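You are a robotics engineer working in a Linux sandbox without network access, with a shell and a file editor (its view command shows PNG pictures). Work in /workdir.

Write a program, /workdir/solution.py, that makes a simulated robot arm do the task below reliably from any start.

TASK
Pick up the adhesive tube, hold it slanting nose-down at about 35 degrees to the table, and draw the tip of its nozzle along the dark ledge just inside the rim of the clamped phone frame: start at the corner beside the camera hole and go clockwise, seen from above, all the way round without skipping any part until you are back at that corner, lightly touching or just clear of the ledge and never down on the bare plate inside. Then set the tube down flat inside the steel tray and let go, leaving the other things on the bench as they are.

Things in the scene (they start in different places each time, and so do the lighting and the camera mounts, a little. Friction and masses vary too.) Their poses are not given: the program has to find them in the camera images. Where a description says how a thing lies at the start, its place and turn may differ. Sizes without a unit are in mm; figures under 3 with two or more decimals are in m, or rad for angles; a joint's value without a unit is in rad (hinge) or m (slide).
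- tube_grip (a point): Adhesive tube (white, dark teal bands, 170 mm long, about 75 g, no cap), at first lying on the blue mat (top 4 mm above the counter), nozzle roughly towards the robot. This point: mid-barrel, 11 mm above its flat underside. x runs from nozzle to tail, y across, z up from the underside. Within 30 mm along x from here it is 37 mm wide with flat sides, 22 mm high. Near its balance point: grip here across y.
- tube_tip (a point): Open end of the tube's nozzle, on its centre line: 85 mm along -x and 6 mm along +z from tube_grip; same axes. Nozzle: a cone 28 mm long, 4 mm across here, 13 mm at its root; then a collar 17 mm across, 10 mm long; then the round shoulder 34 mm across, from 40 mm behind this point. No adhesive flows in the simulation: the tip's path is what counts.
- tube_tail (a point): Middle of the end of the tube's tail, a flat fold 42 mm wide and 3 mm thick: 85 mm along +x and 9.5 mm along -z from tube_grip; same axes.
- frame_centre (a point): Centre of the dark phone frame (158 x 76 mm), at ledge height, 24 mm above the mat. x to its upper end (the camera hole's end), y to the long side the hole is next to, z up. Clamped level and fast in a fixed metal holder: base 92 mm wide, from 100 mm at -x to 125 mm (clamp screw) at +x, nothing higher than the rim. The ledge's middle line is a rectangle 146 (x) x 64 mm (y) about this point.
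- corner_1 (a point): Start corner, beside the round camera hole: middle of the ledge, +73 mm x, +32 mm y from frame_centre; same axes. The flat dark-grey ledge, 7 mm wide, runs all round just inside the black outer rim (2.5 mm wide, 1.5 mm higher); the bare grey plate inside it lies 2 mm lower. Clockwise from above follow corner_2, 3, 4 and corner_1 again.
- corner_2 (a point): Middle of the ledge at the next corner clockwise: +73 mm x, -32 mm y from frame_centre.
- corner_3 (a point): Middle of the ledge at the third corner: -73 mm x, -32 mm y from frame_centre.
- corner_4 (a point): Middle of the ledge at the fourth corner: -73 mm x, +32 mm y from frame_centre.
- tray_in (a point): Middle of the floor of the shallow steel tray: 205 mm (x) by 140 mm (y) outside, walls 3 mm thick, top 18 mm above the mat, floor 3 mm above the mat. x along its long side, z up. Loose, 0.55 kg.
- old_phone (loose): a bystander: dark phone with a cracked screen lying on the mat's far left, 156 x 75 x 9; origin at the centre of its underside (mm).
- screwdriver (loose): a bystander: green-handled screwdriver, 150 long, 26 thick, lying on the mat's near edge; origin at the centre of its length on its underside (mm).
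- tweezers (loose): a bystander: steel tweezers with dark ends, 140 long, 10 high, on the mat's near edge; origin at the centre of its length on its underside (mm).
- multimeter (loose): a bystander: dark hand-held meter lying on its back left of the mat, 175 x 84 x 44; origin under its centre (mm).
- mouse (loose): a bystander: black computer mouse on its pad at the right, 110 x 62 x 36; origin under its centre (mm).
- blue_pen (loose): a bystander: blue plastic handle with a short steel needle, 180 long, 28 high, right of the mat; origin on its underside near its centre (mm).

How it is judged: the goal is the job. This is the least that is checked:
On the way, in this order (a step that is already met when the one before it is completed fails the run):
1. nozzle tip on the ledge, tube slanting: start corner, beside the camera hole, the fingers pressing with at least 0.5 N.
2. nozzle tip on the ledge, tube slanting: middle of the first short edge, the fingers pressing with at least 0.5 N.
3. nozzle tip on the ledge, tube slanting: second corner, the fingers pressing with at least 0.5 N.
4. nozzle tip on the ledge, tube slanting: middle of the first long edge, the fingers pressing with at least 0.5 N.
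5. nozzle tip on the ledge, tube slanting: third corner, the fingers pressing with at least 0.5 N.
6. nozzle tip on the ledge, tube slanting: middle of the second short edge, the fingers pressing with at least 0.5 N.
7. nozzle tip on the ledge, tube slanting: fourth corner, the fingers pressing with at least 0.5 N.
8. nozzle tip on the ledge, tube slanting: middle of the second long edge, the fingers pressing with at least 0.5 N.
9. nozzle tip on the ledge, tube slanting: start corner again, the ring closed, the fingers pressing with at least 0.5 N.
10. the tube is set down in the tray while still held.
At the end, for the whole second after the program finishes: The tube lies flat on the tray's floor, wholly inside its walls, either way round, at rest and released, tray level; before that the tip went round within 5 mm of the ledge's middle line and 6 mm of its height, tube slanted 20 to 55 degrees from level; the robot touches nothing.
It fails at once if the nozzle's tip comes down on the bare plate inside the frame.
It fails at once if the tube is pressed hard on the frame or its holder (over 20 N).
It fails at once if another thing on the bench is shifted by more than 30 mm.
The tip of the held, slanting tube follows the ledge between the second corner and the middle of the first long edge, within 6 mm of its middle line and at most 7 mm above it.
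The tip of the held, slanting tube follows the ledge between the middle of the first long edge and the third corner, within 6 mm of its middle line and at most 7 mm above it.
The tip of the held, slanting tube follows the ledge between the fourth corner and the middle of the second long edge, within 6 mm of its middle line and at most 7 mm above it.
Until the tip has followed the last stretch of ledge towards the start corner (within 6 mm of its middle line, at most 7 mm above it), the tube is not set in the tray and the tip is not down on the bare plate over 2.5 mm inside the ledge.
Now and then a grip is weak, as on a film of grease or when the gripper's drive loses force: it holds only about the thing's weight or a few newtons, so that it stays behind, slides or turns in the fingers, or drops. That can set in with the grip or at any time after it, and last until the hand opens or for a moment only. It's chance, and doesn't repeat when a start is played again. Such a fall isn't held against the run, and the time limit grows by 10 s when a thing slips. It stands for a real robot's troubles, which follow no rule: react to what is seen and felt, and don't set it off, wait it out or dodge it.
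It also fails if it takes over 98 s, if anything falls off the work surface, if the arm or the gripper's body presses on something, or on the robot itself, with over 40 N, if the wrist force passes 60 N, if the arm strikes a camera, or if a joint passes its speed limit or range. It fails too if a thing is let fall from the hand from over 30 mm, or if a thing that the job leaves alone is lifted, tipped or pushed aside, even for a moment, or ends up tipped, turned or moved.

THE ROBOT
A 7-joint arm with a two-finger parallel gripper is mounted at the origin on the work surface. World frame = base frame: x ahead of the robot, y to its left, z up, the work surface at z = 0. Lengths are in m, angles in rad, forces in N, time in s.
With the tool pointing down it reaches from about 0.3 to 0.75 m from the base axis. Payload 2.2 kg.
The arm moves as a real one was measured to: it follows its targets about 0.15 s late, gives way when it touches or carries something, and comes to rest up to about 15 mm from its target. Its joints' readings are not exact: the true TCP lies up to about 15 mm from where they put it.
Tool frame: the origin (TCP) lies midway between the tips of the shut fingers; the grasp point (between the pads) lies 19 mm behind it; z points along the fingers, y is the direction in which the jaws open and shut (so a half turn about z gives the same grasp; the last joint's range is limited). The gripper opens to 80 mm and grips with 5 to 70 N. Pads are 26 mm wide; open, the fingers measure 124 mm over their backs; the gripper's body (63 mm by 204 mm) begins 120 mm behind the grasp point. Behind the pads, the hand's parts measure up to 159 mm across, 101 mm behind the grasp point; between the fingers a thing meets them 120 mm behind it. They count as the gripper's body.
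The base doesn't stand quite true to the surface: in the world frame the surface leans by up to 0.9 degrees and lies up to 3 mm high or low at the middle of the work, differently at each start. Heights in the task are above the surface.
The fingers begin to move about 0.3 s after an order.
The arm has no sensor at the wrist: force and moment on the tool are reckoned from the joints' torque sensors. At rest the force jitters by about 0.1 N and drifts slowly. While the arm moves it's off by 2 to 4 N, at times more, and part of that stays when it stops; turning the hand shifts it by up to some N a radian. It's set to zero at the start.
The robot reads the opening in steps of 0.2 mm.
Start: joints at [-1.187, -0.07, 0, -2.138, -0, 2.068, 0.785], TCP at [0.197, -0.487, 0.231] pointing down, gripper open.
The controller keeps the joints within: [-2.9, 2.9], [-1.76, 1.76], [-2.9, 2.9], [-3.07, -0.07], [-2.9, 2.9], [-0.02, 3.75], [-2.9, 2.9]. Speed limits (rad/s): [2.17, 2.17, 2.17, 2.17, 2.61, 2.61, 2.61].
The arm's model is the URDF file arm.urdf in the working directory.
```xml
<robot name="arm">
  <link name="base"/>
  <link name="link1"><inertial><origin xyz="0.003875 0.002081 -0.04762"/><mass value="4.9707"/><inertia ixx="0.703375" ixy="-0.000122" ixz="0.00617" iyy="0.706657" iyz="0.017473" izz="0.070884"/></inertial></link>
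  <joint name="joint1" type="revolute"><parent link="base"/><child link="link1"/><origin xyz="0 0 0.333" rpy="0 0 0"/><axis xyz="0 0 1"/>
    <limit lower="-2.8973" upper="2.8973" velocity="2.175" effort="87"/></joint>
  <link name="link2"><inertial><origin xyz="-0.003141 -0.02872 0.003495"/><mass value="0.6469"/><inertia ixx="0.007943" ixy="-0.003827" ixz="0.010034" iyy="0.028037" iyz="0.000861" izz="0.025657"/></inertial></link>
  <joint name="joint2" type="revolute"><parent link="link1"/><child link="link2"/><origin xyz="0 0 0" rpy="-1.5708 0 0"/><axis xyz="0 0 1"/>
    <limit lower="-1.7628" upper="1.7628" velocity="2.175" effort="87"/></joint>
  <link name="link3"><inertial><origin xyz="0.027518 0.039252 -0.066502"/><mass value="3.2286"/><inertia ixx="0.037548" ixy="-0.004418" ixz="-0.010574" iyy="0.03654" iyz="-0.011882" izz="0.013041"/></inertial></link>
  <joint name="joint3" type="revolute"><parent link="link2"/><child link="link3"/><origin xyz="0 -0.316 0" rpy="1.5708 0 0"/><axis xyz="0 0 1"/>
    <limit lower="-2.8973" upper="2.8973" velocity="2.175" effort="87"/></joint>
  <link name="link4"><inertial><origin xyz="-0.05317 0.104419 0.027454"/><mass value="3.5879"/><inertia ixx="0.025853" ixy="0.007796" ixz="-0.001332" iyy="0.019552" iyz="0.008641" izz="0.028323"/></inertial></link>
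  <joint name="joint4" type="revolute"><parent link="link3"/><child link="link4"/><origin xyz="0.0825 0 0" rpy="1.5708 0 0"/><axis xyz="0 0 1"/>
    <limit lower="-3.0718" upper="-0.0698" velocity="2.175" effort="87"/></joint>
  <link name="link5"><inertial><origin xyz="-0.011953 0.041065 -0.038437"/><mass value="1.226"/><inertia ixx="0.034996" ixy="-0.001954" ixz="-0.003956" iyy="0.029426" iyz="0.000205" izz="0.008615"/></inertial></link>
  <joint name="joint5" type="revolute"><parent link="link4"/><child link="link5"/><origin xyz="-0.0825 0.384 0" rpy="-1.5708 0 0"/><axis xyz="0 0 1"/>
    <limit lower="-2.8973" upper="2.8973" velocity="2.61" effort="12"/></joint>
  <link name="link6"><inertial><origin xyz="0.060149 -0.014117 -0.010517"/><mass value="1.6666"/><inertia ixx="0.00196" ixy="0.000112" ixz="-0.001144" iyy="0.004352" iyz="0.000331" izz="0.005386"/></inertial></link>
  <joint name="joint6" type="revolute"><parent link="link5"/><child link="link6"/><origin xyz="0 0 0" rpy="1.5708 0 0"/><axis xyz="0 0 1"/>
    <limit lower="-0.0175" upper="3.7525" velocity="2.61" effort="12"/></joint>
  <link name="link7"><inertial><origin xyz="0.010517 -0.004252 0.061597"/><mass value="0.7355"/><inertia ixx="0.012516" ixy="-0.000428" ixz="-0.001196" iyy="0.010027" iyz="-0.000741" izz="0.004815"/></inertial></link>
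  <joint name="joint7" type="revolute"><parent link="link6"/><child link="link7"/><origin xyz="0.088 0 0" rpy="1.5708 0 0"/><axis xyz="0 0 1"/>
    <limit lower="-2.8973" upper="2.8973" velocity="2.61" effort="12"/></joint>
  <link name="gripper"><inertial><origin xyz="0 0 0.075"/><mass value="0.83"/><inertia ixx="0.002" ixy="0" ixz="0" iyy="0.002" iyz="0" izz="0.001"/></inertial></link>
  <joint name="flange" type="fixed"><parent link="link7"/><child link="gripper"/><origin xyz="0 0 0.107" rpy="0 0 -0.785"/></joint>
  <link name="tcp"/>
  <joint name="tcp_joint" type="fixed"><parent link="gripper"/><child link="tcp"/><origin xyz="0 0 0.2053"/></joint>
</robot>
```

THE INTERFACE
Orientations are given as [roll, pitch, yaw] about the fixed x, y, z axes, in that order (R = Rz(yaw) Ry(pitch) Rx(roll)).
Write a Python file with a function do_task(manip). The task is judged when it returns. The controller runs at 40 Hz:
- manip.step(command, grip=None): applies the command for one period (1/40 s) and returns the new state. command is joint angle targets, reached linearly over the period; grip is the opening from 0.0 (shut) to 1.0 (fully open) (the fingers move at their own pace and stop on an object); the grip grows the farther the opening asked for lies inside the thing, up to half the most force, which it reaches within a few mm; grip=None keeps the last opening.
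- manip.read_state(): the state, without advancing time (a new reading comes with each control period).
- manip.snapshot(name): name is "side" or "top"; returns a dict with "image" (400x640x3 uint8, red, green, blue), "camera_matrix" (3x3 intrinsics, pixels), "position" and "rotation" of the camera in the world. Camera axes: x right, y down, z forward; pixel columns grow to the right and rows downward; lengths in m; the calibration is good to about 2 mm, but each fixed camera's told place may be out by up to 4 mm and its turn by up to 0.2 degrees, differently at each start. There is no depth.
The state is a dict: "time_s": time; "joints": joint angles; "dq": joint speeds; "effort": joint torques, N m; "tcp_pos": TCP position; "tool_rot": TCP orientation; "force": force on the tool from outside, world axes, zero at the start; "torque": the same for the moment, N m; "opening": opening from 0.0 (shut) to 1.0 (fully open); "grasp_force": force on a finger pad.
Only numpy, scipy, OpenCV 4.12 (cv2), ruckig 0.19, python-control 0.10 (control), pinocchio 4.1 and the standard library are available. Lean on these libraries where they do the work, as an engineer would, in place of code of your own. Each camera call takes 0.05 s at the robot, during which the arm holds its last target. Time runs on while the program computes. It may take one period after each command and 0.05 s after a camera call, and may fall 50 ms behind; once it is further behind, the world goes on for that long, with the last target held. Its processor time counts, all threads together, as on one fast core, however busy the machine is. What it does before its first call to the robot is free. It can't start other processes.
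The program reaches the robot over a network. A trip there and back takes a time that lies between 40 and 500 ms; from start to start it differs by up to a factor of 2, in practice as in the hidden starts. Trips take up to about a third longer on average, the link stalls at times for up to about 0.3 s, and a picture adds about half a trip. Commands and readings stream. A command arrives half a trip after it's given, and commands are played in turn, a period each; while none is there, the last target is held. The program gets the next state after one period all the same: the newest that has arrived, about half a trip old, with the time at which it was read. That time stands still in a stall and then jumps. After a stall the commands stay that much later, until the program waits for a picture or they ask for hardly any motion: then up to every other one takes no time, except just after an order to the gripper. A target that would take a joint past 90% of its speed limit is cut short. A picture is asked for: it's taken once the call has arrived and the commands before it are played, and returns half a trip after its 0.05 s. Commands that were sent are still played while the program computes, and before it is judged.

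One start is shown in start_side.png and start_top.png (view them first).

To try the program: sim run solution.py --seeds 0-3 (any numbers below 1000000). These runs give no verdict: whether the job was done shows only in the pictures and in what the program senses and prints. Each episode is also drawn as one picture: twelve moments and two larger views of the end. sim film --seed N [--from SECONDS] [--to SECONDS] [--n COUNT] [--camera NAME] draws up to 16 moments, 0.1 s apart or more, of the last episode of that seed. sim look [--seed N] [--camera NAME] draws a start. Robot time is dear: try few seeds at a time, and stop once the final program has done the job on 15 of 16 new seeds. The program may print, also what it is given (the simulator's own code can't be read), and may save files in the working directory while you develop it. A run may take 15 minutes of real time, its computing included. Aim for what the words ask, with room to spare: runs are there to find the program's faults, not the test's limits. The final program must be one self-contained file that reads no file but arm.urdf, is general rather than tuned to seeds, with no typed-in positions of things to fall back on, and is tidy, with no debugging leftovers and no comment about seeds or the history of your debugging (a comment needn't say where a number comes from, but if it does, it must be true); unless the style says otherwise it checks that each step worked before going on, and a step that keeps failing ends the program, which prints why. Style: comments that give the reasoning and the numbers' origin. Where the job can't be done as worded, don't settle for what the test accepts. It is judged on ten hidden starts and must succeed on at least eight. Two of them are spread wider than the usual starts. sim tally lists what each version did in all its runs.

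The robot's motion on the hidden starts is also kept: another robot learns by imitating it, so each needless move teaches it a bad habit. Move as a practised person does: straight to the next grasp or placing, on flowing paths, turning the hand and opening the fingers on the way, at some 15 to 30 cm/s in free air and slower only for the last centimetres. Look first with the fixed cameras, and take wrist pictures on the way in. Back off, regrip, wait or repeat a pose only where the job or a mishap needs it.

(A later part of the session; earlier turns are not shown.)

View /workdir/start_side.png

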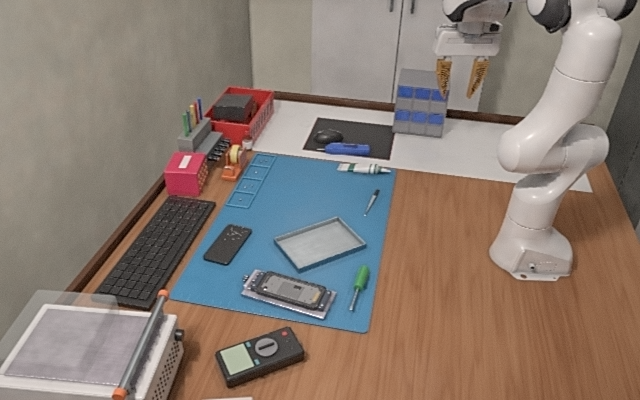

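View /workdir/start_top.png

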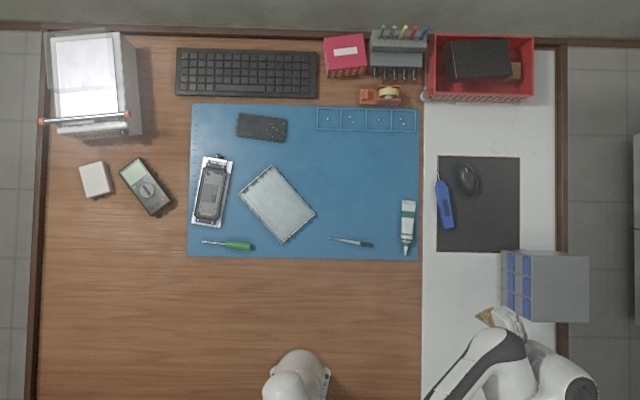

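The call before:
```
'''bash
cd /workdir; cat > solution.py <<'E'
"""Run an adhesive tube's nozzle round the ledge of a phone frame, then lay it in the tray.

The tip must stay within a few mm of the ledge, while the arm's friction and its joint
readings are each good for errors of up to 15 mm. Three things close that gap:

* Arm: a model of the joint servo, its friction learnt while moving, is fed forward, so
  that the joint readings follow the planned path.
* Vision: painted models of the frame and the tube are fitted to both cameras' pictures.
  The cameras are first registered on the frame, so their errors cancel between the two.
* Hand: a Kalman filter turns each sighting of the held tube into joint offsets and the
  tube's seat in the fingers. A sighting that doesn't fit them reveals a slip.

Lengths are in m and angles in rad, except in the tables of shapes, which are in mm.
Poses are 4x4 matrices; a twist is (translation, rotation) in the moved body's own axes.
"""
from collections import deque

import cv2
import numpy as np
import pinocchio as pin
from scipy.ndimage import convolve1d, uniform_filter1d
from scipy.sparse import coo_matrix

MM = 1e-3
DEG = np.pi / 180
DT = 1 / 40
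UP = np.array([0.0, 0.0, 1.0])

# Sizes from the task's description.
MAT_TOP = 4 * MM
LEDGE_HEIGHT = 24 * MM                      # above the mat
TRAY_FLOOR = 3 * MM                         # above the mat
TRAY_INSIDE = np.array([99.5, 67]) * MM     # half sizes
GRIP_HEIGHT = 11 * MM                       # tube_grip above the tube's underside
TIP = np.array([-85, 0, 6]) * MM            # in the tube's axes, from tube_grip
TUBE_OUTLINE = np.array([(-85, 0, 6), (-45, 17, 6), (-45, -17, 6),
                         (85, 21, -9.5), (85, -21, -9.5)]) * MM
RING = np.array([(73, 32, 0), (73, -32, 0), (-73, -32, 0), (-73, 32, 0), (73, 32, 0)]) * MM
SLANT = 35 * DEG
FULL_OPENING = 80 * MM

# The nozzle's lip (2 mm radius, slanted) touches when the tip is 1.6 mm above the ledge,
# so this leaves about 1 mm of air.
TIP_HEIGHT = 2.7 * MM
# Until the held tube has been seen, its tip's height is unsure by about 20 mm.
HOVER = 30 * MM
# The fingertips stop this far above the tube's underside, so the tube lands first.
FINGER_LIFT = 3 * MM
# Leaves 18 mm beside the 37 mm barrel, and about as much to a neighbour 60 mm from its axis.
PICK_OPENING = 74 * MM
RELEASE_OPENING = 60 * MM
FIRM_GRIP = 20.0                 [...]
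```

```text
0 1.06s 0.77(241) 0.81(65) fit0.23(96) 0.87(112) 0.94(72) 0.85(221) 0.87(46) s1.24(53) fit0.19(65) [532.1 229.6  26.4   1.    0.4 -22.3] [612.   15.2  13.3   0.8   0.3 -37.1] [ 497.7 -165.8 -165.5] [-2.5 -1.5  0.3  1.1]
1 0.96s 0.81(235) 0.81(63) fit0.28(46) 0.90(115) 0.93(74) 0.79(209) 0.84(47) s1.22(48) fit0.17(50) [ 558.1 -215.9   20.7    0.6    0.6   20.4] [500.7 -66.6  12.2   0.1   0.4  15.2] [587.5 150.   91.5] [-0.1  0.4  0.3 -2.2]
2 1.07s 0.80(229) 0.80(69) fit0.20(112) 0.90(119) 0.93(80) 0.72(208) 0.73(48) s1.33(50) fit0.16(68) [605.2  89.8  26.5   0.9  -0.2 -18.8] [562.6 276.1  16.4   1.    0.1 -38.1] [ 625.6 -138.    53. ] [-0.4  0.3 -0.9  1.3]
3 1.00s 0.79(240) 0.82(61) fit0.24(53) 0.90(125) 0.91(86) 0.81(220) 0.81(48) s1.24(51) fit0.19(34) [ 555.3 -259.    21.7   -0.1   -0.6    3.5] [542.8  63.1  11.9  -0.   -1.1  22.7] [567.8 238.9   8.5] [-0.2  0.1  0.4 -0.8]
4 1.04s 0.88(237) 0.87(66) fit0.32(110) 0.88(124) 0.94(79) 0.85(192) 0.88(44) s1.23(47) fit0.18(68) [590.3  41.4  25.4   0.5   0.4 -19.3] [596.3 223.2  13.9   0.4   0.7  -1.8] [ 581.2 -197.5  -24.5] [-0.2  0.7 -0.8  0.8]
5 0.97s 0.79(230) 0.80(64) fit0.22(67) 0.91(118) 0.93(69) 0.86(205) 0.86(44) s1.14(51) fit0.18(56) [491.6 233.9  25.3   1.1   0.3 -10. ] [ 544.7 -220.5    8.2    0.     0.3  -19.6] [508.9 -36.6  20. ] [-1.4 -0.7 -1.5 -0.1]
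6 0.99s 0.80(229) 0.85(66) fit0.23(47) 0.87(117) 0.94(75) 0.80(208) 0.85(52) s1.16(49) fit0.27(80) [574.7 220.6  27.4   0.3   0.2  -5.7] [ 508.5 -238.6   17.4   -0.1   -0.1   24. ] [529.5 -28.3 134.5] [-0.3  0.4 -0.7 -0. ]
7 0.98s 0.78(234) 0.82(66) fit0.26(76) 0.94(113) 0.94(77) 0.79(208) 0.77(44) s1.14(52) fit0.21(51) [597.4 217.7  25.4   0.7  -0.2 -12.6] [568.  105.1  12.8   0.2  -0.7   0.8] [ 489.5 -252.8 -178.5] [-1.6  0.8 -1.1 -0.2]
8 0.92s 0.80(207) 0.86(64) fit0.35(38) 0.86(117) 0.94(74) 0.79(213) 0.84(46) s1.09(48) fit0.20(45) [586.6 -53.3  27.   -0.1   0.3  13. ] [ 561.1 -201.6   17.2   -0.3    0.4  -17.7] [539.6 168.8 -24.5] [-0.1 -0.6  0.6 -0.6]
9 0.96s 0.78(221) 0.80(68) fit0.20(49) 0.93(112) 0.93(73) 0.81(207) 0.82(45) s1.22(46) fit0.17(60) [536.8 230.7  22.1  -0.2   0.9  12.5] [560.7 108.6  12.    0.3   0.5 -17.9] [ 641.8 -106.1 -178.5] [-1.3 -0.2  0.5  3. ]
10 0.93s 0.80(222) 0.83(65) fit0.24(54) 0.93(104) 0.93(67) 0.87(186) 0.88(40) s1.07(49) fit0.19(66) [559.8 220.6  27.7   0.4   0.7 -16.4] [539.8  13.5  16.6   0.1   0.7 -16.5] [ 541.3 -204.8  130. ] [-0.9 -0.7 -0.6  2.3]
11 0.89s 0.86(217) 0.85(66) fit0.28(46) 0.91(113) 0.93(77) 0.88(187) 0.87(42) s1.06(48) fit0.23(38) [498.5 -99.8  23.6   0.4  -0.2 -21.7] [ 575.  -275.7   14.    -0.    -0.5   10.3] [584.9 144.6  50. ] [ 0.4  1.7 -1.3 -0.3]
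12 the frame doesn't look as it should (misfit 0.57) ['0.74(227)', '0.80(65)', 'fit0.57(53)']
13 0.96s 0.71(222) 0.73(58) fit0.33(56) 0.91(112) 0.93(76) 0.82(209) 0.84(50) s1.22(50) fit0.18(62) [481.2 266.1  23.9   0.8   0.4 -10.7] [504.6  -4.9  11.3  -0.4   0.5  31.2] [ 565.9 -215.2   58.5] [-2.5 -0.5  0.8  0.2]
14 0.93s 0.77(232) 0.80(64) fit0.37(43) 0.88(115) 0.93(69) 0.84(198) 0.83(43) s1.26(49) fit0.19(52) [ 534.6 -180.2   23.4    0.1   -0.5   16.7] [586.6  95.5  13.3   0.1  -0.3  -3. ] [ 562.6  261.8 -177. ] [ 0.3  0.8 -0.5 -1.6]
15 0.93s 0.85(204) 0.85(57) fit0.39(45) 0.92(102) 0.93(64) 0.57(199) 0.62(42) s0.92(50) fit0.22(89) [521.   49.6  20.1   0.1   0.3 -20.8] [ 595.7 -298.2    6.1   -0.1   -0.3   33.4] [533.8 233.9 148.5] [-1.3  0.   0.8  0.2]
16 0.96s 0.75(216) 0.79(63) fit0.40(65) 0.92(103) 0.92(70) 0.82(200) 0.83(43) s1.24(45) fit0.21(71) [582.4 264.7  24.7   0.4   0.   -7. ] [548.7  55.8  14.6   0.1   0.2  16.1] [ 569.7 -220.4   10. ] [-0.9  1.3 -0.9 -0.7]
17 0.99s 0.77(200) 0.84(61) fit0.21(67) 0.91(106) 0.92(81) 0.81(206) 0.84(44) s1.14(52) fit0.17(77) [532.5  22.9  24.5   0.7  -0.   -6.1] [ 520.2 -139.5   11.7   -0.    -0.7    7.6] [625.4 254.1   8.5] [-0.9  0.9 -0.9 -2.8]
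18 0.98s 0.88(227) 0.87(65) fit0.34(50) 0.92(113) 0.93(82) 0.86(215) 0.86(45) s1.25(49) fit0.20(45) [534.4 -10.2  26.2   0.5  -0.5 -19.3] [ 498.4 -190.9   16.    -0.2   -0.9   20.1] [622.6 227.4 100. ] [-0.7  0.2 -0.   1.8]
19 0.95s 0.81(221) 0.79(63) fit0.37(58) 0.87(108) 0.93(70) 0.83(188) 0.84(39) s1.26(46) fit0.23(70) [ 529.9 -262.7   20.7    0.7   -0.6  -20. ] [628.8  45.5  14.5   0.1  -0.8  17.1] [500.6 206.7  24.5] [-0.1  0.4 -0.1 -1.6]
20 0.99s 0.84(225) 0.87(66) fit0.38(29) 0.93(114) 0.94(81) 0.80(223) 0.85(52) s1.17(45) fit0.22(59) [567.3 -27.8  30.4  -0.2  -0.3   1.2] [ 518.9 -137.9   21.2    0.2   -0.6  -27. ] [502.1 193.5 -78.5] [ 0.7  0.5 -0.9  0.3]
21 1.00s 0.80(222) 0.82(63) fit0.27(76) 0.88(114) 0.93(73) 0.87(208) 0.85(46) s1.21(53) fit0.23(44) [578.8 152.7  21.1  -0.3   0.7 -19. ] [ 459.5 -276.3   15.7    0.     0.2    0.2] [621.4 -57.9  -7. ] [-4.1 -0.   2.2  1.3]
22 0.99s 0.78(216) 0.83(61) fit0.25(55) 0.93(115) 0.93(70) 0.84(208) 0.82(43) s1.16(54) fit0.17(70) [493.2 235.9  24.    0.2   0.4   6.9] [ 586.  -199.5   16.7    0.6   -0.1  -50.8] [569.8   4.6  61.5] [-2.9  0.  -0.3  2.6]
23 1.02s 0.84(232) 0.84(64) fit0.29(67) 0.87(112) 0.92(73) 0.84(203) 0.84(44) s1.24(49) fit0.25(92) [542.3 109.8  22.9   0.1  -0.  -17.8] [563.1 265.7   9.8   0.3   0.1 -15.9] [ 538.2 -103.5  -34.5] [-1.4  0.3  0.3  0.2]
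```

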